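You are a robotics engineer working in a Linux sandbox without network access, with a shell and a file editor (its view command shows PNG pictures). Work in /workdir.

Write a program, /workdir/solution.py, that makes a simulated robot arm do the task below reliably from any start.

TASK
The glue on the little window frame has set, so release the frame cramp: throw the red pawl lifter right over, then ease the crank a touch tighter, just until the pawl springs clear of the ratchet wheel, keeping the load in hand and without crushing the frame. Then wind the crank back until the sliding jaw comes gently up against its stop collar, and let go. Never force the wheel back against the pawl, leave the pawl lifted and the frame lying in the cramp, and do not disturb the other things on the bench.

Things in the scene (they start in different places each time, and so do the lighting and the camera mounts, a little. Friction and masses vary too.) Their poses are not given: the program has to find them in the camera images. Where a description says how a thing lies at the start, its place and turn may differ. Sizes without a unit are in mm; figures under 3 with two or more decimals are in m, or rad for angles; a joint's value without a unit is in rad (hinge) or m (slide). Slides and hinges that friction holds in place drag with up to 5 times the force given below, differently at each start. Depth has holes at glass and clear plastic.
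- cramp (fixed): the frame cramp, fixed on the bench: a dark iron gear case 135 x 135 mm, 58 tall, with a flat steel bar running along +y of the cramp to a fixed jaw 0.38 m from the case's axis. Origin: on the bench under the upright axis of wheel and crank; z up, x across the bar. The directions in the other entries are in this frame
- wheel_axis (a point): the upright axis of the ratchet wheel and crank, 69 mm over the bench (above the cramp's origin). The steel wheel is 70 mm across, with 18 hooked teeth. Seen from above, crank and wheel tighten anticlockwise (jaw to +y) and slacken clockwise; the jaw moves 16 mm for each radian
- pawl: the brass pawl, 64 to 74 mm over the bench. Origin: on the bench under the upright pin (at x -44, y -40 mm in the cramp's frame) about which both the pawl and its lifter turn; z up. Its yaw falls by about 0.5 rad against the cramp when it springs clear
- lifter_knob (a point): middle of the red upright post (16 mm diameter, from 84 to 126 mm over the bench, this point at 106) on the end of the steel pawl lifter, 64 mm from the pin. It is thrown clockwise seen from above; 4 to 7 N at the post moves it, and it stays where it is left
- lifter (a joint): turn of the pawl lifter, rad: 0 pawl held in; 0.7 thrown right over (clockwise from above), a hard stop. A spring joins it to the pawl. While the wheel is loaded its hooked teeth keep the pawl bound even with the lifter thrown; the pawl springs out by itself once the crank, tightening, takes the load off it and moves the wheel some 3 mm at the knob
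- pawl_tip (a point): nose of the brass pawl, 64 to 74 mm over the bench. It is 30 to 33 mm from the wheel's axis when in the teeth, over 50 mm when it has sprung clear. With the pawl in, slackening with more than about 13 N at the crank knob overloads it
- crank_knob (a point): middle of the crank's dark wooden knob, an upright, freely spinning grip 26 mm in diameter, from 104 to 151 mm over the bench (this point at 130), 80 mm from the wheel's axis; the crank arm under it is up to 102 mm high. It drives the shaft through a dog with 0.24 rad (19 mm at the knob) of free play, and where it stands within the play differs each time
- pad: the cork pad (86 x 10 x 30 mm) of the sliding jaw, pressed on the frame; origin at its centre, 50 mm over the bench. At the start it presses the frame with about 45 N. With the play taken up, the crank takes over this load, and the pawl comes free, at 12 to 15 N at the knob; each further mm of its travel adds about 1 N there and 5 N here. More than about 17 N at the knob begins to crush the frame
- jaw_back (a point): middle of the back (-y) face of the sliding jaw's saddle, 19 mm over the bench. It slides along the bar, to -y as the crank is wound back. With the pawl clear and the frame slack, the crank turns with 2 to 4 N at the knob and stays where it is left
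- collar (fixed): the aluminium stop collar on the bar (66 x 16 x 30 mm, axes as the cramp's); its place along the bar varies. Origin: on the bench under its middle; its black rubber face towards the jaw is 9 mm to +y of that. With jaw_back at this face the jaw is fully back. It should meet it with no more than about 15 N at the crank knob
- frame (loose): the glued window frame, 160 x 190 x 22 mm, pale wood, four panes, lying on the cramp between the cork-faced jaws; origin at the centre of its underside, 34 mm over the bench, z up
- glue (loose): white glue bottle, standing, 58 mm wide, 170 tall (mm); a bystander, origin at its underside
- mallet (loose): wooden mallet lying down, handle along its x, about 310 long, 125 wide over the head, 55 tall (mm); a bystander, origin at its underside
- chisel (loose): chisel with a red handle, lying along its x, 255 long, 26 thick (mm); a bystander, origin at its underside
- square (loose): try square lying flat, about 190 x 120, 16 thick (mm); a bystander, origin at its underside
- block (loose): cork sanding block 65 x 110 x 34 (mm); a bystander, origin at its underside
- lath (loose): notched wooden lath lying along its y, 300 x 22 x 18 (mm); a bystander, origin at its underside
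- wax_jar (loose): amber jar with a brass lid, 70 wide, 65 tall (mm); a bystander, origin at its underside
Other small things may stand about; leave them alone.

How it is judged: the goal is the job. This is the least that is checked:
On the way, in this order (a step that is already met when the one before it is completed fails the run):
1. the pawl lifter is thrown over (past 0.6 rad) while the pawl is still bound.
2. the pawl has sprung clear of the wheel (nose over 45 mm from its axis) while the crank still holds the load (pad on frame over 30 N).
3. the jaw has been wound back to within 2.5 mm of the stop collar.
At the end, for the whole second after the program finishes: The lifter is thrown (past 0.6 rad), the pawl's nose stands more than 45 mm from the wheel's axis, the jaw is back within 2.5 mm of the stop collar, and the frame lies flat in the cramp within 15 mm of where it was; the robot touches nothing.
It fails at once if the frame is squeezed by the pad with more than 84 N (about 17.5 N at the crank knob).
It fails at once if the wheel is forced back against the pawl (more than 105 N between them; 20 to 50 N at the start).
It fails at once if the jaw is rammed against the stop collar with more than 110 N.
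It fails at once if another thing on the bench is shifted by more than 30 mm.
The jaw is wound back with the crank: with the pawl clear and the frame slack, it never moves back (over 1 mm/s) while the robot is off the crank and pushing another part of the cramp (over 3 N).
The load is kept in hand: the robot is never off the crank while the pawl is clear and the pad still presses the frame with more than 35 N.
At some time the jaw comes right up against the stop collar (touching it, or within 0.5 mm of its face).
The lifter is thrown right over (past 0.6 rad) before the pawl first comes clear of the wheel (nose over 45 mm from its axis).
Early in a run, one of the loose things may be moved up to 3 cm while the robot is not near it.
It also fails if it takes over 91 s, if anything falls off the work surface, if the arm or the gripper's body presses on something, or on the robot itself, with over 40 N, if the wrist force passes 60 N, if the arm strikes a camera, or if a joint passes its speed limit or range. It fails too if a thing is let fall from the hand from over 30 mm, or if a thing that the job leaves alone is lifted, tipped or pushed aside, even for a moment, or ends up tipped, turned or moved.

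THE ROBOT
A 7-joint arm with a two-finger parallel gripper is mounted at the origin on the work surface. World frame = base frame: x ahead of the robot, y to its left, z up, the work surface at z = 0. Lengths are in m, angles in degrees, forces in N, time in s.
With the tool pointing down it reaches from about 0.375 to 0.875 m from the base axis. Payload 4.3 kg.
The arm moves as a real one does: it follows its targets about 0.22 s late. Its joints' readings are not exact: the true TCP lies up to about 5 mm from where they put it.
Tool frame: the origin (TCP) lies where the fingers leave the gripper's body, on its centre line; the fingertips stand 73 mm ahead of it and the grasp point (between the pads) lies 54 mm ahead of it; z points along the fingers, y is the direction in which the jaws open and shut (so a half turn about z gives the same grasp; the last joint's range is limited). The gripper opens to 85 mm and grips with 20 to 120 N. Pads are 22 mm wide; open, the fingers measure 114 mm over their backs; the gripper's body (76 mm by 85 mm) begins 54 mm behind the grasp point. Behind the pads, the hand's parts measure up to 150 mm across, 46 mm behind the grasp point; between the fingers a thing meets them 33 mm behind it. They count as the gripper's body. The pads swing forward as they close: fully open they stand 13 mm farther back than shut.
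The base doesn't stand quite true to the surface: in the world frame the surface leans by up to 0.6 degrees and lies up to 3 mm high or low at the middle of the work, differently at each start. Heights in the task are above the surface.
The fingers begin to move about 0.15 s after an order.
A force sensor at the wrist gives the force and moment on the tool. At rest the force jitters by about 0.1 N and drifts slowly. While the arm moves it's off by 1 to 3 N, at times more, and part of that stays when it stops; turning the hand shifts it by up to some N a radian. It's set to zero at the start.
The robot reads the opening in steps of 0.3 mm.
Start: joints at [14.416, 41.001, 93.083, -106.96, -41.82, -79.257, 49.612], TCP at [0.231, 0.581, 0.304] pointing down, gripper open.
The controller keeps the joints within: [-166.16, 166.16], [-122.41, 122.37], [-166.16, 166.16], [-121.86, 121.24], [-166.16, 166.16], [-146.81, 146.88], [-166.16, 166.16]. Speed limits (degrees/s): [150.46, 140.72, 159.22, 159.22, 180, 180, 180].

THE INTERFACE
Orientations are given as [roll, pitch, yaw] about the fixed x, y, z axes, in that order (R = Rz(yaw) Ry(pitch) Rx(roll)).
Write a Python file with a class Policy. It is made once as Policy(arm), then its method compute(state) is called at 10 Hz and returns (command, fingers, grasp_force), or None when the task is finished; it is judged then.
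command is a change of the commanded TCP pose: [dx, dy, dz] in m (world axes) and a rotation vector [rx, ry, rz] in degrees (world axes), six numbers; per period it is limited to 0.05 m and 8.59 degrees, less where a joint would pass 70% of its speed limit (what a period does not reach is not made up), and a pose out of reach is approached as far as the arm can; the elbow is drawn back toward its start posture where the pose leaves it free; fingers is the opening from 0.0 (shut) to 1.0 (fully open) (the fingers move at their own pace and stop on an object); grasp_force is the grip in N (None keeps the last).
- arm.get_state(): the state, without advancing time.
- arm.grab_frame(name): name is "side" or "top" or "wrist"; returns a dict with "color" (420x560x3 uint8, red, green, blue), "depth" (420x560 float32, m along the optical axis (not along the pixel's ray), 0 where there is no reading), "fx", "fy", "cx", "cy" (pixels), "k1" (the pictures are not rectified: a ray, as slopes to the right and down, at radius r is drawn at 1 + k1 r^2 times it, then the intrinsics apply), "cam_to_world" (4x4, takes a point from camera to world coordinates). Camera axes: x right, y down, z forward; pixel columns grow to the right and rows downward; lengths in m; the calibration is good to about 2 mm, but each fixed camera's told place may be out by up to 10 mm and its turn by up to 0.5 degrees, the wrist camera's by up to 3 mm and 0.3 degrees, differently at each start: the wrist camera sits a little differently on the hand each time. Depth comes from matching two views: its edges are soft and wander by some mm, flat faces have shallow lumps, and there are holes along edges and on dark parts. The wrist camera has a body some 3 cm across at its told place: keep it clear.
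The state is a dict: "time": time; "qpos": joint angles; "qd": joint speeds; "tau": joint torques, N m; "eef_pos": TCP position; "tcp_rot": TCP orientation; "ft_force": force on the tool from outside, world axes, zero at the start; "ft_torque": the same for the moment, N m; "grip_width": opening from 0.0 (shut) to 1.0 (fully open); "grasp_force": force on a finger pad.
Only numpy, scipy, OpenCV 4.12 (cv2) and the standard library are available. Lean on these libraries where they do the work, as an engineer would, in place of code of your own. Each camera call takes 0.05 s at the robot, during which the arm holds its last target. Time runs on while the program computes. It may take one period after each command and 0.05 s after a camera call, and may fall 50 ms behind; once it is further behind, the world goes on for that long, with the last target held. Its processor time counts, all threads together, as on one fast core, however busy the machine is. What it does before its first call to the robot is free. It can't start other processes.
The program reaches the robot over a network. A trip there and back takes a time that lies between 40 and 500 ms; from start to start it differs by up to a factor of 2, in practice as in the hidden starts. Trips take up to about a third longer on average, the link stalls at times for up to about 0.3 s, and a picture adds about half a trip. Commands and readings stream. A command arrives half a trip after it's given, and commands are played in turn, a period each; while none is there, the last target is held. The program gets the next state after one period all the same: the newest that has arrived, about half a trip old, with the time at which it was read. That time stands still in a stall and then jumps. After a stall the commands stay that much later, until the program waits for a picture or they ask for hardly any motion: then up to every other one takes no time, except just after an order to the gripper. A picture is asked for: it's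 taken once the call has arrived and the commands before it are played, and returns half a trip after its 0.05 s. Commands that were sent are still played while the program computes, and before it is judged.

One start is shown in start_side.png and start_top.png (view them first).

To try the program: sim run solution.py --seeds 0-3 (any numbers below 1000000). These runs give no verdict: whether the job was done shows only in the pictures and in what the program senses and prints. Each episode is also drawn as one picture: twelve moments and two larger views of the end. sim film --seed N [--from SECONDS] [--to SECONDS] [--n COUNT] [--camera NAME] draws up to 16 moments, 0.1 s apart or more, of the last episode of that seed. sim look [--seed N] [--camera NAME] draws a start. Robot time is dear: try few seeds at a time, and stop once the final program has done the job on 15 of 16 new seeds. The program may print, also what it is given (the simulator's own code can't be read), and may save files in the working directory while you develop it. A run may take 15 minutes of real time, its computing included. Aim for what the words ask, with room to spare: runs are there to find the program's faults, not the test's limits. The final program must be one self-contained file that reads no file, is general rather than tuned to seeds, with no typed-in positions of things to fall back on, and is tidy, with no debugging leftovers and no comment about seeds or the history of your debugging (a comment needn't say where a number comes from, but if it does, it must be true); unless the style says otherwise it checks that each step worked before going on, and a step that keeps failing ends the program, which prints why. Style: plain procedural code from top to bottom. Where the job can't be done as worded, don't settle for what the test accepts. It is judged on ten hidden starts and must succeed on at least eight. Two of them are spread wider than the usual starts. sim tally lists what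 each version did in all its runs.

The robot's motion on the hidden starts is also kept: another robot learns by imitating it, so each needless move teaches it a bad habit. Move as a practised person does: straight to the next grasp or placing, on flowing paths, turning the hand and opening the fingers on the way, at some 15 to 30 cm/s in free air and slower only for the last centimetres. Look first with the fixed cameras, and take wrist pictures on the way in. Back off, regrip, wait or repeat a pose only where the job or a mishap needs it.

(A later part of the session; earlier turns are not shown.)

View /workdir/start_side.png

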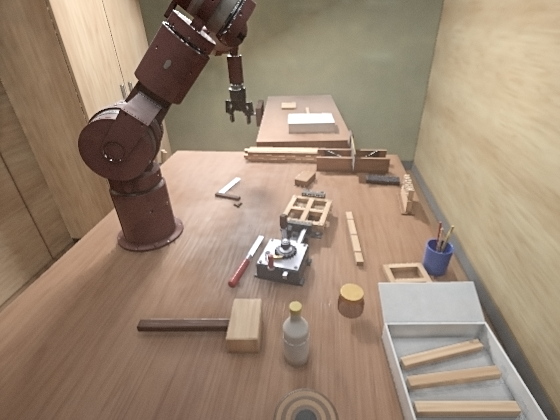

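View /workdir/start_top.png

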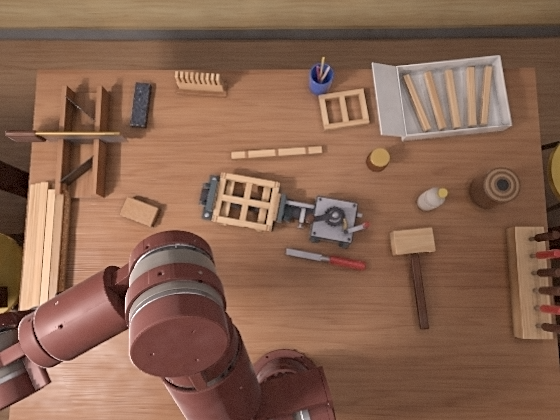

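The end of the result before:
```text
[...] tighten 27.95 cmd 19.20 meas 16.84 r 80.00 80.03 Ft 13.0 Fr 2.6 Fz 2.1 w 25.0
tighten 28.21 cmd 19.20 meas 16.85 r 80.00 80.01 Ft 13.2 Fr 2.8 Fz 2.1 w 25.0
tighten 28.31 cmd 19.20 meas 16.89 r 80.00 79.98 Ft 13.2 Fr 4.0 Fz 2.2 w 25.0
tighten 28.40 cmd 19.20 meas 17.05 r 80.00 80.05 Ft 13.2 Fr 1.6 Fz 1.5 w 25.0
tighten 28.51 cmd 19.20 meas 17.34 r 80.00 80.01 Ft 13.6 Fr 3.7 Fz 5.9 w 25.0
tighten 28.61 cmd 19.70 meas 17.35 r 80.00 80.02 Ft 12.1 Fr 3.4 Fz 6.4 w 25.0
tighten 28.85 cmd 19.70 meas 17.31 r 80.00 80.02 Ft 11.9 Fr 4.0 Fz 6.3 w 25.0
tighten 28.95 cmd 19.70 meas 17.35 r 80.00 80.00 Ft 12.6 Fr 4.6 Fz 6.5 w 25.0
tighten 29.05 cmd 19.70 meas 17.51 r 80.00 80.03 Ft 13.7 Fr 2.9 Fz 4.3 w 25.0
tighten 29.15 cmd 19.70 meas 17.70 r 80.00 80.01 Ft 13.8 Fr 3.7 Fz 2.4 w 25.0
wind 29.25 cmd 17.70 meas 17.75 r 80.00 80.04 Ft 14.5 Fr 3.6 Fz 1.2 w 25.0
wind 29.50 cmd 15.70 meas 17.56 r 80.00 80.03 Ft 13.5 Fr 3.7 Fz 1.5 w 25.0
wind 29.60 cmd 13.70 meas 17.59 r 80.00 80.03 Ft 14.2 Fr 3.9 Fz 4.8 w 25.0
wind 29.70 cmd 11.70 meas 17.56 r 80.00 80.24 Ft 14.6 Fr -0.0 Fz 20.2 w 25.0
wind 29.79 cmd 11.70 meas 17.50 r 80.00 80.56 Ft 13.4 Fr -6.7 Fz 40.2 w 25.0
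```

```bash
cd /workdir; python3 - <<'E'
import pickle,glob,numpy as np
np.set_printoptions(precision=2,suppress=True,linewidth=220)
D=pickle.load(open(sorted(glob.glob('data/e2_*'))[-1],'rb'))
L=D['log']
for i,(tag,st,p,y) in enumerate(L):
    if i>len(L)-14 or (tag in('to post','to knob','grip') and i%2==0) or (tag=='sweep' and st['time']<8) or (tag=='tighten' and st['time']<19.7):
        print(tag,round(st['time'],2),p*1000,st['eef_pos']*1000,st['tcp_rot'],st['qpos'],st['ft_force'])
E
```

```text
to post 4.0 [442.67  56.33 298.77] [440.13  59.85 300.24] [-179.99    0.02   33.03] [ -16.02    8.62   35.77 -121.52   -6.4   -51.66   -9.59] [-0.57  0.1  -0.09]
to post 4.2 [455.16  39.04 290.12] [440.15  59.8  300.26] [-179.99    0.02   33.16] [ -16.02    8.62   35.76 -121.52   -6.4   -51.66   -9.73] [-0.6  -0.08 -0.03]
to post 4.4 [475.46  10.81 268.37] [444.78  56.43 299.32] [179.97  -0.28  34.9 ] [ -16.46    9.     35.68 -121.23   -6.65  -51.35  -11.88] [-1.25  1.07  1.68]
to post 4.59 [490.46 -10.51 238.13] [458.49  37.79 289.17] [179.89  -0.25  38.67] [ -18.45   11.12   35.51 -120.55   -8.38  -50.39  -16.78] [-0.32 -0.9   1.59]
to post 4.79 [497.16 -21.13 208.02] [477.61  11.47 266.67] [179.88  -0.22  43.7 ] [ -21.04   14.92   35.26 -119.92  -11.5   -48.13  -22.7 ] [-1.35 -0.92  0.88]
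to post 4.99 [498.63 -25.25 184.43] [491.76  -8.82 236.65] [179.97  -0.23  47.2 ] [ -22.23   19.14   34.24 -119.84  -14.99  -44.93  -25.99] [-0.97 -0.9   1.35]
to post 5.2 [498.24 -26.99 170.13] [501.16 -22.61 207.81] [179.81  -0.42  48.13] [ -21.65   22.87   31.76 -119.85  -17.84  -41.36  -26.59] [-0.59 -0.36  0.39]
to post 5.4 [498.09 -27.33 167.63] [499.78 -25.83 184.18] [179.94  -0.12  47.95] [ -19.7    25.47   28.95 -120.4   -19.49  -38.48  -25.65] [-0.89 -0.78 -1.14]
to post 5.6 [498.09 -27.33 167.63] [498.34 -26.32 171.33] [-179.98    0.01   47.27] [ -18.35   26.89   27.18 -120.66  -20.15  -36.8   -24.63] [-0.27  0.39 -0.58]
to post 5.79 [498.09 -27.33 167.63] [499.07 -26.82 169.25] [179.93  -0.08  46.96] [ -18.15   27.14   26.83 -120.66  -20.31  -36.38  -24.31] [-0.42 -0.07 -0.09]
sweep 5.99 [496.52 -30.28 167.64] [498.58 -27.48 168.8 ] [179.92  -0.06  46.86] [ -18.15   27.16   26.75 -120.73  -20.35  -36.29  -24.24] [-0.93 -0.43  0.12]
sweep 6.1 [494.81 -33.14 167.66] [498.22 -27.77 168.27] [179.96  -0.02  46.82] [ -18.15   27.22   26.7  -120.74  -20.35  -36.28  -24.23] [-0.44 -0.01  0.21]
sweep 6.19 [492.95 -35.92 167.68] [498.08 -27.92 167.92] [179.98   0.    46.59] [ -18.13   27.26   26.66 -120.74  -20.35  -36.27  -24.02] [-0.37  0.53  0.09]
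sweep 6.3 [490.96 -38.59 167.7 ] [497.59 -29.59 167.76] [179.89   0.07  45.29] [ -17.98   27.27   26.29 -120.74  -20.34  -36.17  -22.91] [ 0.13 -0.04 -0.39]
sweep 6.4 [488.84 -41.17 167.73] [495.52 -32.21 167.35] [179.94   0.12  42.95] [ -17.73   27.27   25.57 -120.74  -19.85  -36.03  -21.35] [-0.14  1.14  0.6 ]
sweep 6.5 [486.59 -43.64 167.76] [492.93 -34.95 166.84] [-179.95    0.17   40.17] [ -17.44   27.27   24.74 -120.74  -19.2   -35.88  -19.55] [-0.07 -0.71 -0.67]
sweep 6.6 [484.22 -45.99 167.79] [491.18 -37.45 166.5 ] [-179.96    0.17   37.47] [ -17.14   27.27   23.96 -120.74  -18.71  -35.67  -17.63] [2.87 2.43 3.62]
sweep 6.7 [481.74 -48.22 167.83] [489.26 -39.72 166.16] [-179.94    0.17   34.7 ] [ -16.82   27.27   23.18 -120.74  -18.17  -35.46  -15.68] [ 3.41 -1.23  5.06]
sweep 6.8 [479.15 -50.32 167.86] [486.97 -42.25 165.8 ] [-179.91    0.21   31.85] [ -16.47   27.27   22.33 -120.74  -17.58  -35.27  -13.72] [3.64 1.59 3.27]
sweep 6.9 [476.45 -52.29 167.9 ] [484.63 -44.7  165.53] [-179.9     0.23   28.97] [ -16.09   27.26   21.44 -120.74  -16.95  -35.08  -11.76] [4.07 1.42 4.41]
sweep 7.0 [473.66 -54.13 167.94] [482.34 -46.97 165.56] [-179.9     0.24   26.11] [ -15.66   27.23   20.53 -120.74  -16.3   -34.89   -9.81] [2.91 2.58 3.67]
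sweep 7.1 [470.79 -55.82 167.99] [480.03 -49.03 165.69] [-179.91    0.22   23.24] [ -15.2    27.18   19.6  -120.74  -15.62  -34.69   -7.88] [2.34 4.44 0.49]
sweep 7.2 [467.83 -57.36 168.03] [477.66 -50.98 165.79] [-179.92    0.21   20.37] [ -14.7    27.14   18.63 -120.74  -14.91  -34.48   -5.96] [ 1.75  5.49 -2.76]
sweep 7.3 [464.8  -58.76 168.08] [475.25 -52.88 165.9 ] [-179.94    0.19   17.51] [ -14.17   27.11   17.63 -120.74  -14.18  -34.27   -4.05] [ 2.9   3.2  -2.52]
sweep 7.4 [464.55 -58.87 168.08] [472.8  -54.73 166.06] [-179.96    0.16   14.71] [ -13.61   27.08   16.61 -120.74  -13.44  -34.06   -2.21] [ 3.03  3.27 -2.08]
sweep 7.5 [464.3  -58.97 168.09] [470.37 -56.36 166.24] [-179.98    0.13   11.93] [ -13.02   27.05   15.6  -120.74  -12.69  -33.86   -0.38] [ 3.73  3.23 -2.22]
sweep 7.6 [464.06 -59.07 168.09] [467.93 -57.86 166.41] [-180.      0.1     9.33] [ -12.43   27.03   14.58 -120.74  -11.94  -33.66    1.29] [ 3.6   4.17 -3.19]
sweep 7.7 [463.81 -59.18 168.09] [466.22 -58.95 166.6 ] [179.97   0.1    7.71] [ -12.01   27.01   13.88 -120.74  -11.46  -33.55    2.3 ] [ 3.35  4.54 -2.61]
sweep 7.8 [463.56 -59.28 168.1 ] [465.61 -59.16 166.66] [179.96   0.08   6.93] [ -11.82   27.01   13.6  -120.74  -11.25  -33.49    2.85] [ 4.14  1.73 -3.45]
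sweep 7.9 [463.32 -59.38 168.1 ] [465.36 -59.28 166.66] [179.97   0.06   6.49] [ -11.74   27.01   13.47 -120.74  -11.14  -33.45    3.17] [ 4.68  0.78 -3.52]
to knob 13.0 [454.48 -62.11 169.63] [454.52 -63.1  166.97] [179.97  -0.12  -4.17] [  -8.93   27.01    9.18 -120.87   -7.81  -32.54   10.03] [ 17.03  -0.8  -10.95]
to knob 13.35 [459.89 -58.35 188.56] [454.52 -63.1  166.98] [179.97  -0.12  -4.17] [  -8.93   27.01    9.18 -120.87   -7.81  -32.54   10.03] [ 17.07  -0.7  -11.13]
to knob 13.54 [459.06 -41.72 226.22] [454.44 -61.51 169.35] [-179.97   -0.03   -1.82] [  -9.14   26.67    9.64 -120.87   -7.87  -33.01    7.93] [ 23.67 -10.48 -25.98]
to knob 13.75 [453.02  -6.41 250.66] [455.51 -54.98 190.39] [-180.      0.51    2.46] [  -9.93   24.26   11.71 -120.11   -8.02  -36.86    4.79] [ 3.22 -1.6  -2.39]
to knob 13.94 [445.79  35.7  260.5 ] [455.   -40.23 223.81] [179.91   0.26   3.94] [  -9.28   20.38   13.13 -119.22   -7.03  -41.37    4.42] [-1.39  0.04  0.27]
to knob 14.15 [438.36  78.93 262.24] [450.81  -3.06 248.58] [179.89   0.03   5.04] [  -5.68   17.22   14.32 -119.01   -6.16  -44.47    7.39] [ 0.57 -0.24  1.27]
to knob 14.34 [432.58 112.59 247.94] [447.28  36.92 258.93] [179.93  -0.24   5.98] [  -1.33   15.83   15.14 -119.01   -5.86  -45.6    11.37] [-1.68 -0.33  1.5 ]
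to knob 14.55 [431.85 116.84 217.77] [440.64  80.97 260.62] [-179.95   -0.25    6.79] [   3.68   15.46   15.89 -119.21   -5.85  -45.79   16.3 ] [-1.49  1.14  0.23]
to knob 14.75 [431.8  117.1  196.08] [434.98 112.83 245.82] [-179.69   -0.43    7.84] [   8.31   16.94   15.22 -119.97   -6.13  -43.31   19.49] [-0.24  0.72 -0.26]
to knob 14.94 [431.8  117.11 183.91] [432.45 117.57 218.55] [-179.84   -0.05    7.8 ] [  11.78   20.24   12.   -120.63   -6.25  -39.62   20.07] [-1.77 -1.09 -0.87]
to knob 15.15 [431.8  117.11 183.46] [432.5  117.29 196.25] [179.96   0.01   7.83] [  14.25   23.14    9.11 -120.92   -6.09  -36.38   19.72] [-0.96 -0.89 -0.25]
to knob 15.35 [431.8  117.11 183.46] [431.74 117.04 185.74] [179.99   0.08   7.75] [  15.26   24.49    7.83 -121.06   -5.66  -34.86   19.3 ] [-0.7  -0.45 -0.17]
to knob 15.53 [431.8  117.11 183.46] [432.37 117.22 184.8 ] [-179.97   -0.08    7.78] [  15.39   24.62    7.66 -121.08   -5.59  -34.54   19.19] [-1.02  0.02  0.1 ]
to knob 15.74 [431.8  117.11 183.46] [432.4  116.89 184.59] [-179.98   -0.11    7.75] [  15.44   24.64    7.56 -121.1    -5.57  -34.46   19.15] [-1.04  0.11 -0.22]
grip 15.95 [431.8  117.11 183.46] [431.99 116.97 183.76] [-179.99   -0.01    7.78] [  15.48   24.75    7.53 -121.1    -5.56  -34.45   19.15] [-1.04 -0.22  0.05]
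grip 16.15 [431.8  117.11 183.46] [431.92 116.99 183.62] [-180.     -0.      7.79] [  15.5    24.77    7.52 -121.1    -5.56  -34.44   19.14] [-1.08 -0.1   0.1 ]
grip 16.35 [431.8  117.11 183.46] [431.95 116.9  183.65] [180.    -0.     7.78] [  15.5    24.77    7.51 -121.1    -5.56  -34.44   19.14] [ 0.82 -6.03  5.89]
grip 16.55 [431.8  117.11 183.46] [432.04 116.83 183.67] [180.    -0.02   7.77] [  15.5    24.77    7.5  -121.1    -5.56  -34.43   19.14] [-0.51 -0.18 12.25]
grip 16.75 [431.8  117.11 183.46] [432.03 116.82 183.67] [180.    -0.02   7.77] [  15.5    24.77    7.5  -121.1    -5.56  -34.43   19.14] [-0.49 -0.23 12.37]
grip 16.95 [431.8  117.11 183.46] [432.04 116.83 183.67] [180.    -0.02   7.77] [  15.5    24.77    7.5  -121.1    -5.56  -34.43   19.14] [-0.51 -0.32 12.3 ]
grip 17.15 [431.8  117.11 183.46] [432.04 116.84 183.67] [180.    -0.02   7.77] [  15.5    24.77    7.5  -121.1    -5.56  -34.42   19.14] [-0.36 -0.26 12.25]
tighten 17.35 [431.55 116.95 183.47] [432.05 116.83 183.68] [180.    -0.02   7.77] [  15.5    24.76    7.5  -121.1    -5.56  -34.42   19.14] [-0.43 -0.25 12.2 ]
tighten 17.62 [431.29 116.79 183.47] [432.04 116.83 183.67] [180.    -0.02   7.77] [  15.5    24.77    7.5  -121.1    -5.56  -34.43   19.14] [-0.45 -0.23 12.25]
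tighten 17.72 [431.04 116.63 183.48] [432.04 116.83 183.68] [180.    -0.02   7.77] [  15.5    24.77    7.5  -121.1    -5.56  -34.43   19.14] [-0.4  -0.22 12.24]
tighten 17.82 [430.79 116.46 183.48] [431.99 116.81 183.69] [179.99  -0.02   7.82] [  15.53   24.77    7.47 -121.1    -5.56  -34.42   19.09] [ 0.11  0.14 11.02]
tighten 17.92 [430.54 116.3  183.48] [431.73 116.66 183.71] [179.99  -0.01   7.8 ] [  15.59   24.77    7.38 -121.1    -5.48  -34.42   19.03] [ 0.79 -0.48  9.97]
tighten 18.01 [430.29 116.13 183.49] [431.51 116.49 183.75] [179.99  -0.01   7.79] [  15.66   24.77    7.28 -121.1    -5.41  -34.42   18.96] [-0.    0.09  8.8 ]
tighten 18.11 [430.04 115.96 183.49] [431.46 116.46 183.77] [-180.     -0.05    7.79] [  15.73   24.77    7.18 -121.1    -5.34  -34.37   18.88] [ 0.5  -0.06  6.95]
tighten 18.22 [429.79 115.8  183.49] [431.27 116.35 183.81] [-180.     -0.05    7.79] [  15.81   24.77    7.07 -121.1    -5.26  -34.36   18.79] [ 0.58 -0.41  5.47]
tighten 18.32 [429.55 115.63 183.5 ] [431.07 116.21 183.84] [-179.99   -0.06    7.79] [  15.88   24.77    6.97 -121.1    -5.19  -34.34   18.71] [ 0.61 -0.32  3.69]
tighten 18.41 [429.3  115.46 183.5 ] [430.85 116.08 183.87] [-179.99   -0.06    7.79] [  15.95   24.77    6.88 -121.1    -5.11  -34.34   18.64] [ 0.82 -0.91  2.39]
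tighten 18.51 [429.05 115.29 183.51] [430.34 115.79 183.79] [-180.     -0.03    7.79] [  16.02   24.77    6.77 -121.13   -5.03  -34.32   18.55] [ 0.58 -0.8   6.89]
tighten 18.62 [428.81 115.11 183.51] [429.91 115.53 183.75] [179.99  -0.02   7.79] [  16.1    24.77    6.65 -121.16   -4.96  -34.31   18.46] [ 0.62 -0.27  9.73]
tighten 18.71 [428.56 114.94 183.51] [429.72 115.41 183.78] [180.    -0.02   7.79] [  16.17   24.77    6.56 -121.16   -4.89  -34.29   18.39] [ 0.74 -0.89  8.09]
tighten 18.82 [428.32 114.77 183.52] [429.51 115.26 183.82] [180.    -0.03   7.79] [  16.25   24.77    6.45 -121.16   -4.8   -34.28   18.3 ] [ 0.69 -0.75  6.16]
tighten 18.92 [428.07 114.59 183.52] [429.31 115.11 183.86] [-180.     -0.04    7.79] [  16.32   24.77    6.34 -121.16   -4.73  -34.26   18.21] [ 0.71 -0.8   4.45]
tighten 19.02 [427.83 114.42 183.52] [429.11 114.97 183.88] [-179.99   -0.04    7.79] [  16.4    24.77    6.24 -121.16   -4.65  -34.25   18.13] [ 0.8  -0.83  3.13]
tighten 19.12 [427.59 114.24 183.53] [428.87 114.82 183.81] [-179.99   -0.03    7.79] [  16.47   24.78    6.14 -121.16   -4.57  -34.24   18.04] [ 0.4  -0.42  7.94]
tighten 19.22 [427.34 114.06 183.53] [428.64 114.68 183.77] [-179.99   -0.03    7.79] [  16.54   24.79    6.03 -121.16   -4.5   -34.22   17.96] [ 0.41 -0.08  9.99]
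tighten 19.31 [427.1  113.89 183.53] [428.47 114.57 183.81] [-179.99   -0.04    7.79] [  16.61   24.79    5.94 -121.16   -4.43  -34.21   17.88] [ 0.58 -0.24  8.19]
tighten 19.42 [426.86 113.71 183.54] [428.12 114.34 183.79] [-179.99   -0.03    7.79] [  16.69   24.79    5.83 -121.17   -4.34  -34.19   17.79] [ 0.73 -0.35  8.78]
tighten 19.52 [426.62 113.53 183.54] [427.68 114.04 183.75] [180.    -0.01   7.79] [  16.76   24.79    5.72 -121.2    -4.27  -34.18   17.7 ] [ 0.27  0.19 12.69]
tighten 19.62 [426.38 113.35 183.54] [427.45 113.88 183.78] [180.    -0.02   7.79] [  16.83   24.79    5.61 -121.2    -4.2   -34.17   17.62] [ 0.23  0.06 11.38]
tighten 28.31 [416.98 104.97 183.67] [418.62 106.6  184.12] [-179.91   -0.19    7.88] [  19.79   25.      1.18 -121.28   -0.82  -33.52   13.67] [ 5.59 11.88  2.2 ]
tighten 28.4 [416.98 104.97 183.67] [418.45 106.54 184.12] [-179.9    -0.18    7.87] [  19.83   25.01    1.13 -121.28   -0.76  -33.52   13.62] [ 7.21 10.2   1.57]
tighten 28.51 [416.98 104.97 183.67] [418.27 106.31 184.06] [-179.91   -0.17    7.85] [  19.87   25.02    1.05 -121.28   -0.71  -33.52   13.57] [ 5.99 12.01  5.99]
tighten 28.61 [416.64 104.61 183.68] [418.27 106.31 184.05] [-179.91   -0.18    7.86] [  19.89   25.03    1.03 -121.28   -0.7   -33.51   13.56] [ 5.08 10.72  6.46]
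tighten 28.85 [416.64 104.61 183.68] [418.29 106.33 184.05] [-179.9    -0.19    7.86] [  19.9    25.03    1.03 -121.28   -0.69  -33.5    13.54] [ 4.54 10.99  6.39]
tighten 28.95 [416.64 104.61 183.68] [418.28 106.29 184.06] [-179.9    -0.19    7.87] [  19.9    25.02    1.02 -121.28   -0.68  -33.5    13.52] [ 4.68 11.96  6.55]
tighten 29.05 [416.64 104.61 183.68] [418.14 106.21 184.08] [-179.89   -0.19    7.87] [  19.93   25.02    0.96 -121.28   -0.63  -33.49   13.46] [ 6.59 11.58  4.34]
tighten 29.15 [416.64 104.61 183.68] [418.03 106.05 184.13] [-179.9    -0.19    7.86] [  19.97   25.02    0.9  -121.28   -0.59  -33.49   13.42] [ 6.07 12.14  2.48]
wind 29.25 [418.03 106.05 183.66] [417.97 106.04 184.13] [-179.9    -0.19    7.86] [  19.99   25.03    0.88 -121.28   -0.57  -33.49   13.4 ] [ 6.66 12.58  1.22]
wind 29.5 [419.46 107.44 183.64] [418.11 106.16 184.13] [-179.89   -0.22    7.87] [  20.     25.03    0.88 -121.28   -0.56  -33.46   13.39] [ 5.85 11.94  1.6 ]
wind 29.6 [420.92 108.81 183.62] [418.09 106.14 184.07] [-179.89   -0.21    7.87] [  20.     25.03    0.87 -121.28   -0.56  -33.46   13.39] [ 6.26 12.62  4.85]
wind 29.7 [422.42 110.14 183.6 ] [417.96 106.31 183.76] [-179.9    -0.18    7.9 ] [  20.03   25.08    0.87 -121.28   -0.56  -33.46   13.39] [ 9.3  10.07 20.26]
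wind 29.79 [422.42 110.14 183.6 ] [417.78 106.58 183.37] [-179.91   -0.13    7.94] [  20.07   25.13    0.87 -121.27   -0.56  -33.45   13.39] [13.15  4.48 40.27]
```

```bash
cd /workdir; cat > solution.py <<'E'
"""Release the frame cramp: throw the pawl lifter, ease the pawl out, wind the jaw back.

The top camera finds the cramp and one wrist picture on the way in measures it. The shut fingers
sweep the lifter over. The crank knob is then held lightly between pads that face along its path,
the hand turning with the crank: the pads' faces carry the load, and the knob can slide and roll
on them instead of being wrenched by the stiff arm. Every contact is felt for with orders that
lead the last reading by only a few millimetres, so a slow link costs time and not force.

Lengths are in m, angles in rad, forces in N.
"""
from types import SimpleNamespace

import cv2
import numpy as np
from scipy import ndimage
from scipy.interpolate import BSpline
from scipy.optimize import least_squares
from scipy.spatial.transform import Rotation
from scipy.stats import binned_statistic

DT = 0.1
TRIES = 3

# The cramp, in its own frame.
PIN = np.array([-0.044, -0.040])
PAWL_MIDDLE = np.array([-0.022, -0.042])
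PAWL_CLEAR = -0.3           # the pawl's bearing from its pin is below this once it has sprung
LIFTER_RADIUS = 0.064
LIFTER_THROW = 0.7
POST_RADIUS = 0.008
CRANK_RADIUS = 0.080
CRANK_PLAY = 0.019          # at the knob
KNOB_PER_JAW = 5.0
SADDLE_LENGTH = 0.0245      # from the jaw's upright back to the face that meets the collar
COLLAR_FACE = 0.009

# The hand.
FINGER_LENGTH = 0.073
PAD_HALF_WIDTH = 0.011
FULL_OPENING = 0.085
PUSH_OPENING = 0.003
CLEAR_OPENING = 0.048
HOLD_OPENING = 0.0254       # barely pinches the 26 mm knob
GRIP_LIMIT = 20.0
LAST_JOINT_LIMIT = np.radians(158)

# Heights of the TCP over the bench.
VIEW_HEIGHT = 0.30
CLEAR_HEIGHT = 0.175 + FINGER_LENGTH
POST_HEIGHT = 0.100 + FINGER_LENGTH
KNOB_HEIGHT = 0.114 + FINGER_LENGTH

# The pads stand this far off square to the knob's path, which keeps the pawl in the camera's view.
PAD_SKEW = np.radians(25)


class Failure(Exception):
    """A step of the job did not work."""


# ---------------------------------------------------------------- geometry

def unit(angle):
    return np.array([np.cos(angle), np.sin(angle)])


def bearing(vector):
    return np.arctan2(vector[..., 1], vector[..., 0])


def wrap(angle):
    return (angle + np.pi) % (2 * np.pi) - np.pi


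def turn(angle):
    return np.column_stack([unit(angle), unit(angle + np.pi / 2)])


def hand_matrix(state):
    matrix = np.eye(4)
    matrix[:3, :3] = Rotation.from_euler("xyz", state["tcp_rot"], degrees=True).as_matrix()
    matrix[:3, 3] = state["eef_pos"]
    return matrix


def hand_pose(state):
    """The measured pose of the downward-pointing hand: x, y, z, yaw."""
    return np.r_[state["eef_pos"], np.radians(state["tcp_rot"][2])]


def pose_over(cramp, xy, height, yaw):
    """World pose of the hand for a place, height and yaw in the cramp's frame."""
    xy = cramp.axis + turn(cramp.yaw) @ xy
    return np.r_[xy, cramp.bench @ np.r_[xy, 1] + height, cramp.yaw + yaw]


# ---------------------------------------------------------------- seeing

def point_image(frame):
    """World position of every pixel, NaN where there is no depth."""
    depth = np.where(frame["depth"] > 0, frame["depth"], np.nan)
    rows, cols = np.indices(depth.shape, dtype=np.float32)
    matrix = np.array([[frame["fx"], 0, frame["cx"]], [0, frame["fy"], frame["cy"]], [0, 0, 1]])
    slopes = cv2.undistortPoints(np.dstack([cols, rows]).reshape(-1, 1, 2), matrix,
                                 np.array([frame["k1"], 0, 0, 0])).reshape(*depth.shape, 2)
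    pose = frame["cam_to_world"]
    return np.dstack([slopes * depth[..., None], depth]) @ pose[:3, :3].T + pose[:3, 3]


def fit_bench(points):
    """Coefficients (a, b, c) of the bench top z = a x + b y + c."""
    points = points[np.abs(points[:, 2]) < 0.03]
    design = np.c_[points[:, :2], np.ones(len(points))]
    plane = np.array([0, 0, np.median(points[:, 2])])
    for band in (0.015, 0.008, 0.005, 0.004):
        near = np.abs(points[:, 2] - design @ plane) < band
        plane = np.linalg.lstsq(design[near], points[near, 2], rcond=None)[0]
    return plane


def over_bench(points, bench):
    return points[..., 2] - points[..., :2] @ bench[:2] - bench[2]


def in_cramp(points, cramp):
    """World points as rows of x, y and height in the cramp's frame."""
    points = points[np.isfinite(points[..., 2])]
    return np.c_[(points[:, :2] - cramp.axis) @ turn(cramp.yaw), over_bench(points, cramp.bench)]


def find_cramp(frame):
    """Rough pose of the cramp, by matching its outline to a height map of the arm's workspace."""
    cell, corner, shape = 0.006, np.array([0.15, -0.75]), (150, 250)
    points = point_image(frame).reshape(-1, 3)
    index = (points[:, :2] - corner) / cell
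    keep = np.all((index >= 0) & (index < shape), axis=1) & (np.abs(points[:, 2]) < 0.2)
    points, index = points[keep], np.ravel_multi_index(index[keep].astype(int).T, shape)
    bench = fit_bench(points[::7])
    count = np.bincount(index, minlength=np.prod(shape)).reshape(shape)
    total = np.bincount(index, over_bench(points, bench), np.prod(shape)).reshape(shape)
    height = total / np.maximum(count, 1)

    def evidence(low, high):
        return np.where((height > low) & (height < high), 1.0, -1.0) * (count > 0)

    grid = np.mgrid[-0.116:0.12:0.008, -0.116:0.38:0.008].reshape(2, -1).T
    x, y = grid.T
    square = np.abs(grid).max(axis=1)
    window = np.maximum(np.abs(x) - 0.08, np.abs(y - 0.275) - 0.095)
    case, hub = evidence(0.045, 0.11), evidence(0.078, 0.12)
    parts = [(case, grid[square < 0.064], 1.0),
             (hub, grid[np.hypot(x, y) < 0.016], 0.5),
             (evidence(-0.02, 0.04), grid[(square > 0.075) & (square < 0.1) & (y < 0.06)], 1.0),
             (evidence(0.04, 0.075), grid[(window < 0) & (window > -0.02)], 0.7)]

    # The case with the hub on it looks alike from every side: it gives the places worth trying.
    likely = ndimage.uniform_filter(case, 17) + 0.5 * ndimage.uniform_filter(hub, 5)
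    peaks = np.argwhere(likely == ndimage.maximum_filter(likely, 15))
    peaks = peaks[np.argsort(-likely[tuple(peaks.T)])[:4]]
    places = (peaks[:, None] + np.mgrid[-2:3, -2:3].reshape(2, -1).T).reshape(-1, 2)
    yaws = np.radians(np.arange(-180, 180, 4))
    score = np.zeros((len(yaws), len(places)))
    for row, yaw in zip(score, yaws):
        for layer, outline, weight in parts:
            cells = places[:, None] + np.rint(outline @ turn(yaw).T / cell).astype(int)
            flat = np.ravel_multi_index((cells[..., 0], cells[..., 1]), shape, mode="clip")
            row += weight * layer.ravel()[flat].mean(axis=1)
    if score.max() < 1.5:
        raise Failure("the top camera does not show the cramp")
    best_yaw, best_place = np.unravel_index(score.argmax(), score.shape)
    return SimpleNamespace(axis=corner + (places[best_place] + 0.5) * cell, yaw=yaws[best_yaw],
                           bench=bench)


def camera_mount(frame, state):
    """The wrist camera's told pose on the hand, and how far it sees the pads off their place."""
    mount = np.linalg.inv(hand_matrix(state)) @ frame["cam_to_world"]
    tool = point_image({**frame, "cam_to_world": mount}).reshape(-1, 3)
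    pads = tool[np.all(np.abs(tool - [PAD_HALF_WIDTH, 0, 0.048]) < [0.008, 0.055, 0.008], axis=1)]
    if len(pads) < 100:
        raise Failure("the wrist camera does not show the finger pads")
    side = pads[pads[:, 0] > np.percentile(pads[:, 0], 80) - 0.0012]
    error = [np.median(side[:, 0]) - PAD_HALF_WIDTH, np.percentile(side[:, 1], [10, 90]).mean(), 0]
    return mount[:3, :3].T @ error


def wrist_points(bot):
    frame = bot.arm.grab_frame("wrist")
    return point_image(frame) - frame["cam_to_world"][:3, :3] @ bot.camera_error


def fit_case(points, rough):
    """The cramp's pose: its axis from the cap on the crank's shaft, its yaw from the case's rim."""
    bench = fit_bench(points[::3, ::3].reshape(-1, 3))
    height = over_bench(points, bench)
    near = np.linalg.norm(points[..., :2] - rough.axis, axis=-1) < 0.05
    hub = near & (height > 0.104) & (height < 0.118)
    hub &= ndimage.binary_opening(ndimage.binary_closing(hub), iterations=4)
    cap = hub & (height > 0.109)
    if cap.sum() < 30:
        raise Failure("the wrist camera does not show the crank's shaft")
    axis = np.median(points[cap, :2], axis=0)

    high = ndimage.binary_closing(height > 0.053, iterations=2)
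    rim = high & ~ndimage.binary_erosion(high, border_value=1) & (height > 0.05) & (height < 0.063)
    rim = points[rim, :2]
    rim = rim[np.abs(np.abs((rim - axis) @ turn(rough.yaw)).max(axis=1) - 0.066) < 0.018]
    if len(rim) < 150:
        raise Failure("the wrist camera does not show the gear case")

    def misfit(square):
        return np.abs((rim - square[:2]) @ turn(square[2])).max(axis=1) - square[3]

    square = least_squares(misfit, [*axis, rough.yaw, 0.066], loss="soft_l1", f_scale=0.002).x
    square = least_squares(misfit, square, loss="cauchy", f_scale=0.0008).x
    return SimpleNamespace(axis=axis, yaw=square[2], bench=bench)


def handle_angle(cloud, centre, radius, top, name):
    """Bearing of an upright handle, with its top at a given height, that swings about a centre."""
    spokes = cloud[:, :2] - centre
    on = (np.abs(np.linalg.norm(spokes, axis=1) - radius) < 0.016) & (np.abs(cloud[:, 2] - top) < 0.003)
    spokes = spokes[on]
    if len(spokes) >= 30:
        spokes = spokes[np.linalg.norm(spokes - np.median(spokes, axis=0), axis=1) < 0.015]
    if len(spokes) < 30:
        raise Failure(f"the wrist camera does not show the {name}")
    return bearing(spokes.mean(axis=0))


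def lever_angle(cloud, top, name):
    """Bearing of the pawl or of its lifter, told apart by their heights, from their common pin."""
    spokes = cloud[:, :2] - PIN
    on = ((np.abs(np.linalg.norm(spokes, axis=1) - 0.026) < 0.008) & (np.abs(cloud[:, 2] - top) < 0.003)
          & (np.linalg.norm(cloud[:, :2], axis=1) > 0.038))
    angles = bearing(spokes[on])
    if len(angles) < 40:
        raise Failure(f"the wrist camera does not show the {name}")
    count, edges = np.histogram(angles, 72, (-np.pi, np.pi))
    peak = edges[ndimage.uniform_filter1d(count.astype(float), 5, mode="wrap").argmax()] + np.pi / 72
    return np.median(angles[np.abs(angles - peak) < 0.35])


def collar_gap(cloud):
    """Room between the jaw and the stop collar, from the heights along the middle of the bar."""
    strip = cloud[(np.abs(cloud[:, 0] + 0.006) < 0.01) & (np.abs(cloud[:, 2] - 0.046) < 0.026)]
    height, edges, _ = binned_statistic(strip[:, 1], strip[:, 2], "median", 130, (0.07, 0.2))
    y, seen = edges[:-1] + 0.0005, np.isfinite(height)
    upright = y[seen & (height > 0.045) & (y > 0.1)]
    if seen.sum() < 60 or len(upright) < 5:
        raise Failure("the wrist camera does not show the sliding jaw")
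    jaw_back = upright[0] - SADDLE_LENGTH
    bar = np.interp(y, y[seen], height[seen])[y < jaw_back]
    raised = np.clip(bar - np.percentile(bar, 25), 0, 0.005)
    fit = ndimage.uniform_filter1d(raised, 15, mode="constant")
    if fit.max() < 0.003:
        raise Failure("the wrist camera does not show the stop collar")
    near = np.flatnonzero(np.abs(np.arange(len(bar)) - fit.argmax()) <= 10)
    return jaw_back - np.average(y[near], weights=raised[near]) - COLLAR_FACE


def measure_cramp(bot, rough):
    points = wrist_points(bot)
    cramp = fit_case(points, rough)
    cloud = in_cramp(points, cramp)
    cramp.knob = handle_angle(cloud, 0, CRANK_RADIUS, 0.151, "crank knob")
    cramp.post = handle_angle(cloud[cloud[:, 1] < -0.06], PIN, LIFTER_RADIUS, 0.126, "lifter's post")
    cramp.gap = collar_gap(cloud)
    return cramp


# ---------------------------------------------------------------- moving

def order(bot, pose):
    """The command that takes the hand's target to a pose."""
    change = pose - bot.target
    bot.target = np.array(pose)
    return np.r_[change[:3], 0, 0, np.degrees(wrap(change[3]))], bot.opening / FULL_OPENING, GRIP_LIMIT


def hold(bot, periods):
    for _ in range(periods):
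        yield order(bot, bot.target)


def come_to_rest(bot):
    """Hold the target until fresh readings show the hand standing still."""
    for period in range(30):
        before = bot.state
        yield order(bot, bot.target)
        elapsed = bot.state["time"] - before["time"]
        moved = np.linalg.norm(bot.state["eef_pos"] - before["eef_pos"])
        if period >= 2 and moved < 0.008 * elapsed:
            return


def pace(length, speed, speed_up, slow_down, start_speed=0.0, end_speed=0.0):
    """Distances, a period apart, along a path that is run with even ramps of speed."""
    done, now = 0.0, start_speed
    while done < length:
        brake = np.sqrt((slow_down * DT) ** 2 / 4 + end_speed ** 2 + 2 * slow_down * (length - done))
        now = min(speed, now + speed_up * DT, max(brake - slow_down * DT / 2, end_speed, 0.005))
        done = min(length, done + now * DT)
        yield done


def glide(bot, poses, speed=0.25, end_speed=0.0):
    """Run along the smooth curve that the poses span, ending at the last."""
    poses = np.array([bot.target, *poses])
    poses[:, 3] = np.unwrap(poses[:, 3])
    degree = min(3, len(poses) - 1)
    knots = np.r_[np.zeros(degree), np.linspace(0, 1, len(poses) - degree + 1), np.ones(degree)]
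    curve = BSpline(knots, poses, degree)(np.linspace(0, 1, 200))
    along = np.r_[0, np.cumsum(np.linalg.norm(np.diff(curve, axis=0) * [1, 1, 1, 0.12], axis=1))]
    for done in pace(along[-1], speed, 0.5, 0.25, end_speed=end_speed):
        yield order(bot, np.array([np.interp(done, along, column) for column in curve.T]))


def make_up_shortfall(bot):
    """With the hand at rest in free air, take over any motion that the controller has cut short."""
    if np.linalg.norm(bot.state["eef_pos"] - bot.target[:3]) > 0.003:
        yield from come_to_rest(bot)
    if np.linalg.norm(bot.state["eef_pos"] - bot.target[:3]) > 0.003:
        bot.target = hand_pose(bot.state)


def new_stroke(bot, cramp, centre, radius, start, sense, pose_at):
    """A push along a circle about a centre in the cramp's frame; sense is 1 for anticlockwise.

    Travel is measured along the circle from the bearing start; pose_at gives the hand's pose for a
    bearing of the handle. The record collects the travel and resisting force that are read.
    """
    centre = cramp.axis + turn(cramp.yaw) @ centre
    return SimpleNamespace(centre=centre, radius=radius, start=start, sense=sense, pose_at=pose_at,
                           yaw=cramp.yaw, offset=bearing(pose_at(start)[:2] - centre) - cramp.yaw - start,
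                           zero=bot.state["ft_force"], ordered=0.0, record=[], time=None)


def advance(bot, stroke, travel):
    """Order the hand to a travel along the stroke, and record what it then reads."""
    stroke.ordered = travel
    angle = stroke.start + stroke.sense * travel / stroke.radius
    yield order(bot, stroke.pose_at(angle))
    if bot.state["time"] != stroke.time:
        stroke.time = bot.state["time"]
        seen = bearing(bot.state["eef_pos"][:2] - stroke.centre) - stroke.offset
        force = bot.state["ft_force"] - stroke.zero
        stroke.record.append((travel + stroke.sense * stroke.radius * wrap(seen - stroke.yaw - angle),
                              -stroke.sense * force[:2] @ unit(seen + np.pi / 2)))
        if np.linalg.norm(force) > 50:
            raise Failure("the hand met an unexpected resistance")


def creep(bot, stroke, limit, slowest, fastest):
    """One period of feeling forward: the nearer the orders come to the limit, the slower."""
    time = stroke.time
    speed = np.clip((limit - stroke.ordered) / 0.2, slowest, fastest)
    yield from advance(bot, stroke, stroke.ordered + speed * DT)
    while stroke.time == time:
        yield from advance(bot, stroke, stroke.ordered)


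def run_to_stop(bot, stroke, expected, doubt, speed, rise, start_speed=0.0):
    """Run up to within doubt of an expected stop, then feel for it. Returns where it is, or None."""
    origin = stroke.ordered
    for done in pace(expected - doubt - origin, speed, 0.15, 0.1, start_speed, 0.01):
        yield from advance(bot, stroke, origin + done)
    while stroke.ordered < expected + 3 * doubt:
        travel, force = np.array(stroke.record).T
        behind = (travel > travel[-1] - 0.02) & (travel < travel[-1] - 0.003)
        drag = np.median(force[behind]) if behind.any() else force[-1]
        free = travel[force < drag + rise / 2].max()
        if min(force[-2:]) > drag + rise and travel[-1] > expected - 2 * doubt:
            return free
        yield from creep(bot, stroke, free + 0.0035, 0.001, 0.01)
    return None


# ---------------------------------------------------------------- the job

def retry(step, *args):
    """Run a step until it works."""
    for attempt in range(TRIES):
        try:
            return (yield from step(*args))
        except Failure as failure:
            if attempt == TRIES - 1:
                raise
            print(f"Trying again: {failure}")


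def view_pose(cramp):
    return pose_over(cramp, [-0.025, 0], VIEW_HEIGHT, np.radians(25))


def fly_in(bot, cramp):
    """Swing round the base to the view over the cramp, shutting the fingers on the way."""
    start, view = bot.target, view_pose(cramp)
    view[3] = start[3] + wrap(view[3] - start[3])
    poses = []
    for share in (0.3, 0.7):
        reach = np.interp(share, [0, 1], [np.hypot(*start[:2]), np.hypot(*view[:2])])
        heading = np.interp(share, [0, 1], [bearing(start), bearing(view)])
        poses.append(np.r_[1.04 * reach * unit(heading), (start + share * (view - start))[2:]])
    bot.opening = PUSH_OPENING
    yield from glide(bot, poses + [view], 0.29)


def throw_lifter(bot, cramp):
    """Sweep the post to its stop with the side of the shut fingers, turning with the lifter."""
    def pose_at(angle, height=POST_HEIGHT):
        beside_post = turn(angle) @ [LIFTER_RADIUS, POST_RADIUS + PAD_HALF_WIDTH]
        return pose_over(cramp, PIN + beside_post, height, angle + np.pi / 2)

    run_up = 0.008
    behind = cramp.post + 0.3
    yield from glide(bot, [pose_at(behind, CLEAR_HEIGHT), pose_at(behind, POST_HEIGHT + 0.005),
                           pose_at(cramp.post + run_up / LIFTER_RADIUS)], end_speed=0.05)
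    stroke = new_stroke(bot, cramp, PIN, LIFTER_RADIUS, cramp.post, -1, pose_at)
    stroke.ordered = -run_up
    stop = yield from run_to_stop(bot, stroke, LIFTER_THROW * LIFTER_RADIUS + 0.001, 0.003, 0.06, 4.0, 0.05)
    bot.note("lifter", stroke, stop)
    end = stroke.ordered
    for back in (0.003, 0.006, 0.009):
        yield from advance(bot, stroke, end - back)
    thrown = cramp.post - lever_angle(in_cramp(wrist_points(bot), cramp), 0.083, "pawl lifter")
    print("thrown", thrown, stop)
    if stop is None or thrown < 0.6:
        raise Failure("the lifter is not right over")


def knob_pose(cramp, angle, yaw, height=KNOB_HEIGHT):
    return pose_over(cramp, CRANK_RADIUS * unit(angle), height, yaw)


def take_knob(bot, cramp):
    """Come down round the crank knob and pinch it lightly. Returns the tightening stroke."""
    def pose_at(angle, height=KNOB_HEIGHT):
        return knob_pose(cramp, angle, angle - np.pi + PAD_SKEW, height)

    # A little to the tightening side, so that the closing pads cannot force the wheel back.
    start = cramp.knob + 0.0015 / CRANK_RADIUS
    lifted = bot.target + [0, 0, CLEAR_HEIGHT - POST_HEIGHT, 0]
    for command in glide(bot, [lifted, pose_at(start, CLEAR_HEIGHT + 0.02),
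                               pose_at(start, CLEAR_HEIGHT - 0.01), pose_at(start)]):
        yield command
        if bot.target[2] > lifted[2] - 0.025:
            bot.opening = CLEAR_OPENING
    yield from come_to_rest(bot)
    print("at knob", bot.state["eef_pos"] - bot.target[:3])
    stroke = new_stroke(bot, cramp, np.zeros(2), CRANK_RADIUS, start, 1, pose_at)
    bot.opening = HOLD_OPENING
    yield from hold(bot, 3)
    return stroke


def takeover(stroke):
    """Travel at which the crank has the whole load, or the travel so far if it has not yet.

    The force climbs steeply while the load passes from the pawl to the crank, and gently, by about
    1 N a millimetre, once the wheel turns.
    """
    travel, force = np.array(stroke.record).T
    loaded = force > 7.0
    if not loaded[-1]:
        return travel[-1]
    return travel[loaded][np.argmax((force - 1600 * travel)[loaded])]


def spring_pawl(bot, cramp, stroke):
    """Tighten just until the pawl springs clear. Returns the crank's bearing at the takeover."""
    lead = 0.0056
    yield from advance(bot, stroke, 0.0)
    while stroke.ordered < takeover(stroke) + lead - 0.0002 or stroke.record[-1][0] < takeover(stroke) + 0.002:
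        yield from creep(bot, stroke, takeover(stroke) + lead, 0.0, 0.012)
        if stroke.ordered > CRANK_PLAY + 0.02:
            raise Failure("the crank did not take up the load")
    for _ in range(5):
        yield from advance(bot, stroke, stroke.ordered)
        pawl = lever_angle(in_cramp(wrist_points(bot), cramp), 0.074, "pawl")
        print("pawl", pawl, stroke.ordered, stroke.record[-1], takeover(stroke))
        if pawl < PAWL_CLEAR:
            bot.note("tighten", stroke, takeover(stroke))
            return stroke.start + takeover(stroke) / CRANK_RADIUS
        for _ in range(3):
            yield from advance(bot, stroke, stroke.ordered + 0.0003)
    bot.note("tighten", stroke, takeover(stroke))
    raise Failure("the pawl does not spring clear")


def wind_back(bot, cramp, tightening, loaded_at):
    """Wind the crank back until the jaw rests against the collar."""
    start = tightening.start + tightening.ordered / CRANK_RADIUS
    expected = (start - loaded_at) * CRANK_RADIUS + CRANK_PLAY + KNOB_PER_JAW * cramp.gap
    # The hand turns with the crank as far as its last joint allows; the pads' skew gives the rest.
    room = LAST_JOINT_LIMIT - np.radians(bot.state["qpos"][6])
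    share = min(1.0, room / (expected / CRANK_RADIUS))

    def pose_at(angle):
        return knob_pose(cramp, angle, start - share * (start - angle) - np.pi + PAD_SKEW)

    stroke = new_stroke(bot, cramp, np.zeros(2), CRANK_RADIUS, start, -1, pose_at)
    stroke.zero = tightening.zero
    stop = yield from run_to_stop(bot, stroke, expected, 0.008, 0.07, 3.5)
    print("collar", cramp.gap, expected, stop, share)
    bot.note("wind", stroke, stop)
    if stop is None:
        raise Failure("the jaw did not meet the collar")


def let_go(bot):
    bot.opening = CLEAR_OPENING
    yield from hold(bot, 3)
    yield from glide(bot, [bot.target + [0, 0, CLEAR_HEIGHT - KNOB_HEIGHT, 0]])
    yield from come_to_rest(bot)


def release_cramp(bot):
    bot.target = hand_pose(bot.state)
    rough = find_cramp(bot.arm.grab_frame("top"))
    bot.camera_error = camera_mount(bot.arm.grab_frame("wrist"), bot.state)
    yield from fly_in(bot, rough)
    cramp = measure_cramp(bot, rough)
    print(cramp, bot.camera_error)
    bot.cramp = cramp
    bot.state = bot.arm.get_state()
    print("short", bot.state["eef_pos"] - bot.target[:3])
    yield from make_up_shortfall(bot)
    yield from throw_lifter(bot, cramp)
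    tightening = yield from take_knob(bot, cramp)
    loaded_at = yield from spring_pawl(bot, cramp, tightening)
    yield from wind_back(bot, cramp, tightening, loaded_at)
    yield from let_go(bot)


class Policy:
    def __init__(self, arm):
        self.bot = SimpleNamespace(arm=arm, state=None, target=None, opening=FULL_OPENING)
        self.steps = release_cramp(self.bot)

    def compute(self, state):
        self.bot.state = state
        try:
            return next(self.steps, None)
        except Failure as failure:
            print(f"Giving up: {failure}")
            return None
E
cat > dev/wrap.py <<'E'
import sys,os,pickle,time,traceback; sys.path.insert(0,'/workdir')
import numpy as np, solution as S
np.set_printoptions(precision=4,suppress=True,linewidth=200)
class Arm:
    def __init__(s,arm,out): s.a=arm; s.out=out
    def get_state(s): return s.a.get_state()
    def grab_frame(s,n):
        f=s.a.grab_frame(n); s.out('frame',(n,f)); return f
class Policy:
    def __init__(s,arm):
        s.f=open('/workdir/data/r_%d_%d.pkl'%(time.time()*1000,os.getpid()),'wb'); print(os.path.basename(s.f.name))
        s.p=S.Policy(Arm(arm,s.out)); s.p.bot.note=lambda *a:None; s.tail=None
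    def out(s,k,v): pickle.dump((k,v),s.f); s.f.flush()
    def where(s):
        g=s.p.steps; names=[]; stroke=None; 
        while g is not None and getattr(g,'gi_frame',None) is not None:
            names.append(g.gi_frame.f_code.co_name); L=g.gi_frame.f_locals; stroke=L.get('stroke',stroke)
            if hasattr(L.get('cramp'),'gap'): s.cr=L['cramp']
            g=g.gi_yieldfrom
        return names,(None if stroke is None or not stroke.record else (stroke.ordered,*stroke.record[-1]))
    def check(s):
        b=s.p.bot; cr=s.cr; print('done at %.1f s'%b.state['time'])
        yield from S.glide(b,[S.pose_over(cr,[-0.03,0.03],0.3,-0.9)],0.3); yield from S.hold(b,3)
        P=S.wrist_points(b); c=S.fit_case(P,cr); cl=S.in_cramp(P,c)
        print('END pawl %.2f'%S.lever_angle(cl,0.074,'p'),'lifter %.2f'%(cr.post-S.lever_angle(cl,0.083,'l')))
        print('END gap %.1f'%(1000*S.collar_gap(cl)))
    def compute(s,st):
        if s.tail is None:
            c=s.p.compute(st); s.out('state',(*s.where(),st,s.p.bot.target.copy()))
            if c is not None: return c
            if not hasattr(s,'cr'): return None
            s.out('cramp',vars(s.cr)); s.tail=s.check()
        s.p.bot.state=st
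        try: return next(s.tail,None)
        except S.Failure as e: print('END',e)
E
cat > dev/show.py <<'E'
import sys,glob,pickle,numpy as np
def load(fn):
    out=[]
    with open(fn,'rb') as f:
        while True:
            try: out.append(pickle.load(f))
            except Exception: return out
if __name__=='__main__':
    np.set_printoptions(precision=1,suppress=True,linewidth=200)
    fn=sys.argv[1]; fn=sorted(glob.glob('data/r_*'))[int(fn)] if len(fn)<4 else 'data/'+fn
    for k,v in load(fn):
        if k=='frame': print('--- frame',v[0])
        if k=='state':
            names,rec,st,tg=v
            if len(sys.argv)>2 and not any(n in sys.argv[2:] for n in names): continue
            print('%.2f'%st['time'],'/'.join(n[:7] for n in names[1:]),'' if rec is None else 'ord %.1f s %.1f F %.1f'%(rec[0]*1e3,rec[1]*1e3,rec[2]),st['ft_force'],'dz %.1f w %.1f g %.1f'%(1e3*(st['eef_pos'][2]-tg[2]),st['grip_width']*85,st['grasp_force']))
E
sim run dev/wrap.py --seeds 1-1; python3 dev/show.py -1 throw_lifter take_knob spring_pawl wind_back let_go
```

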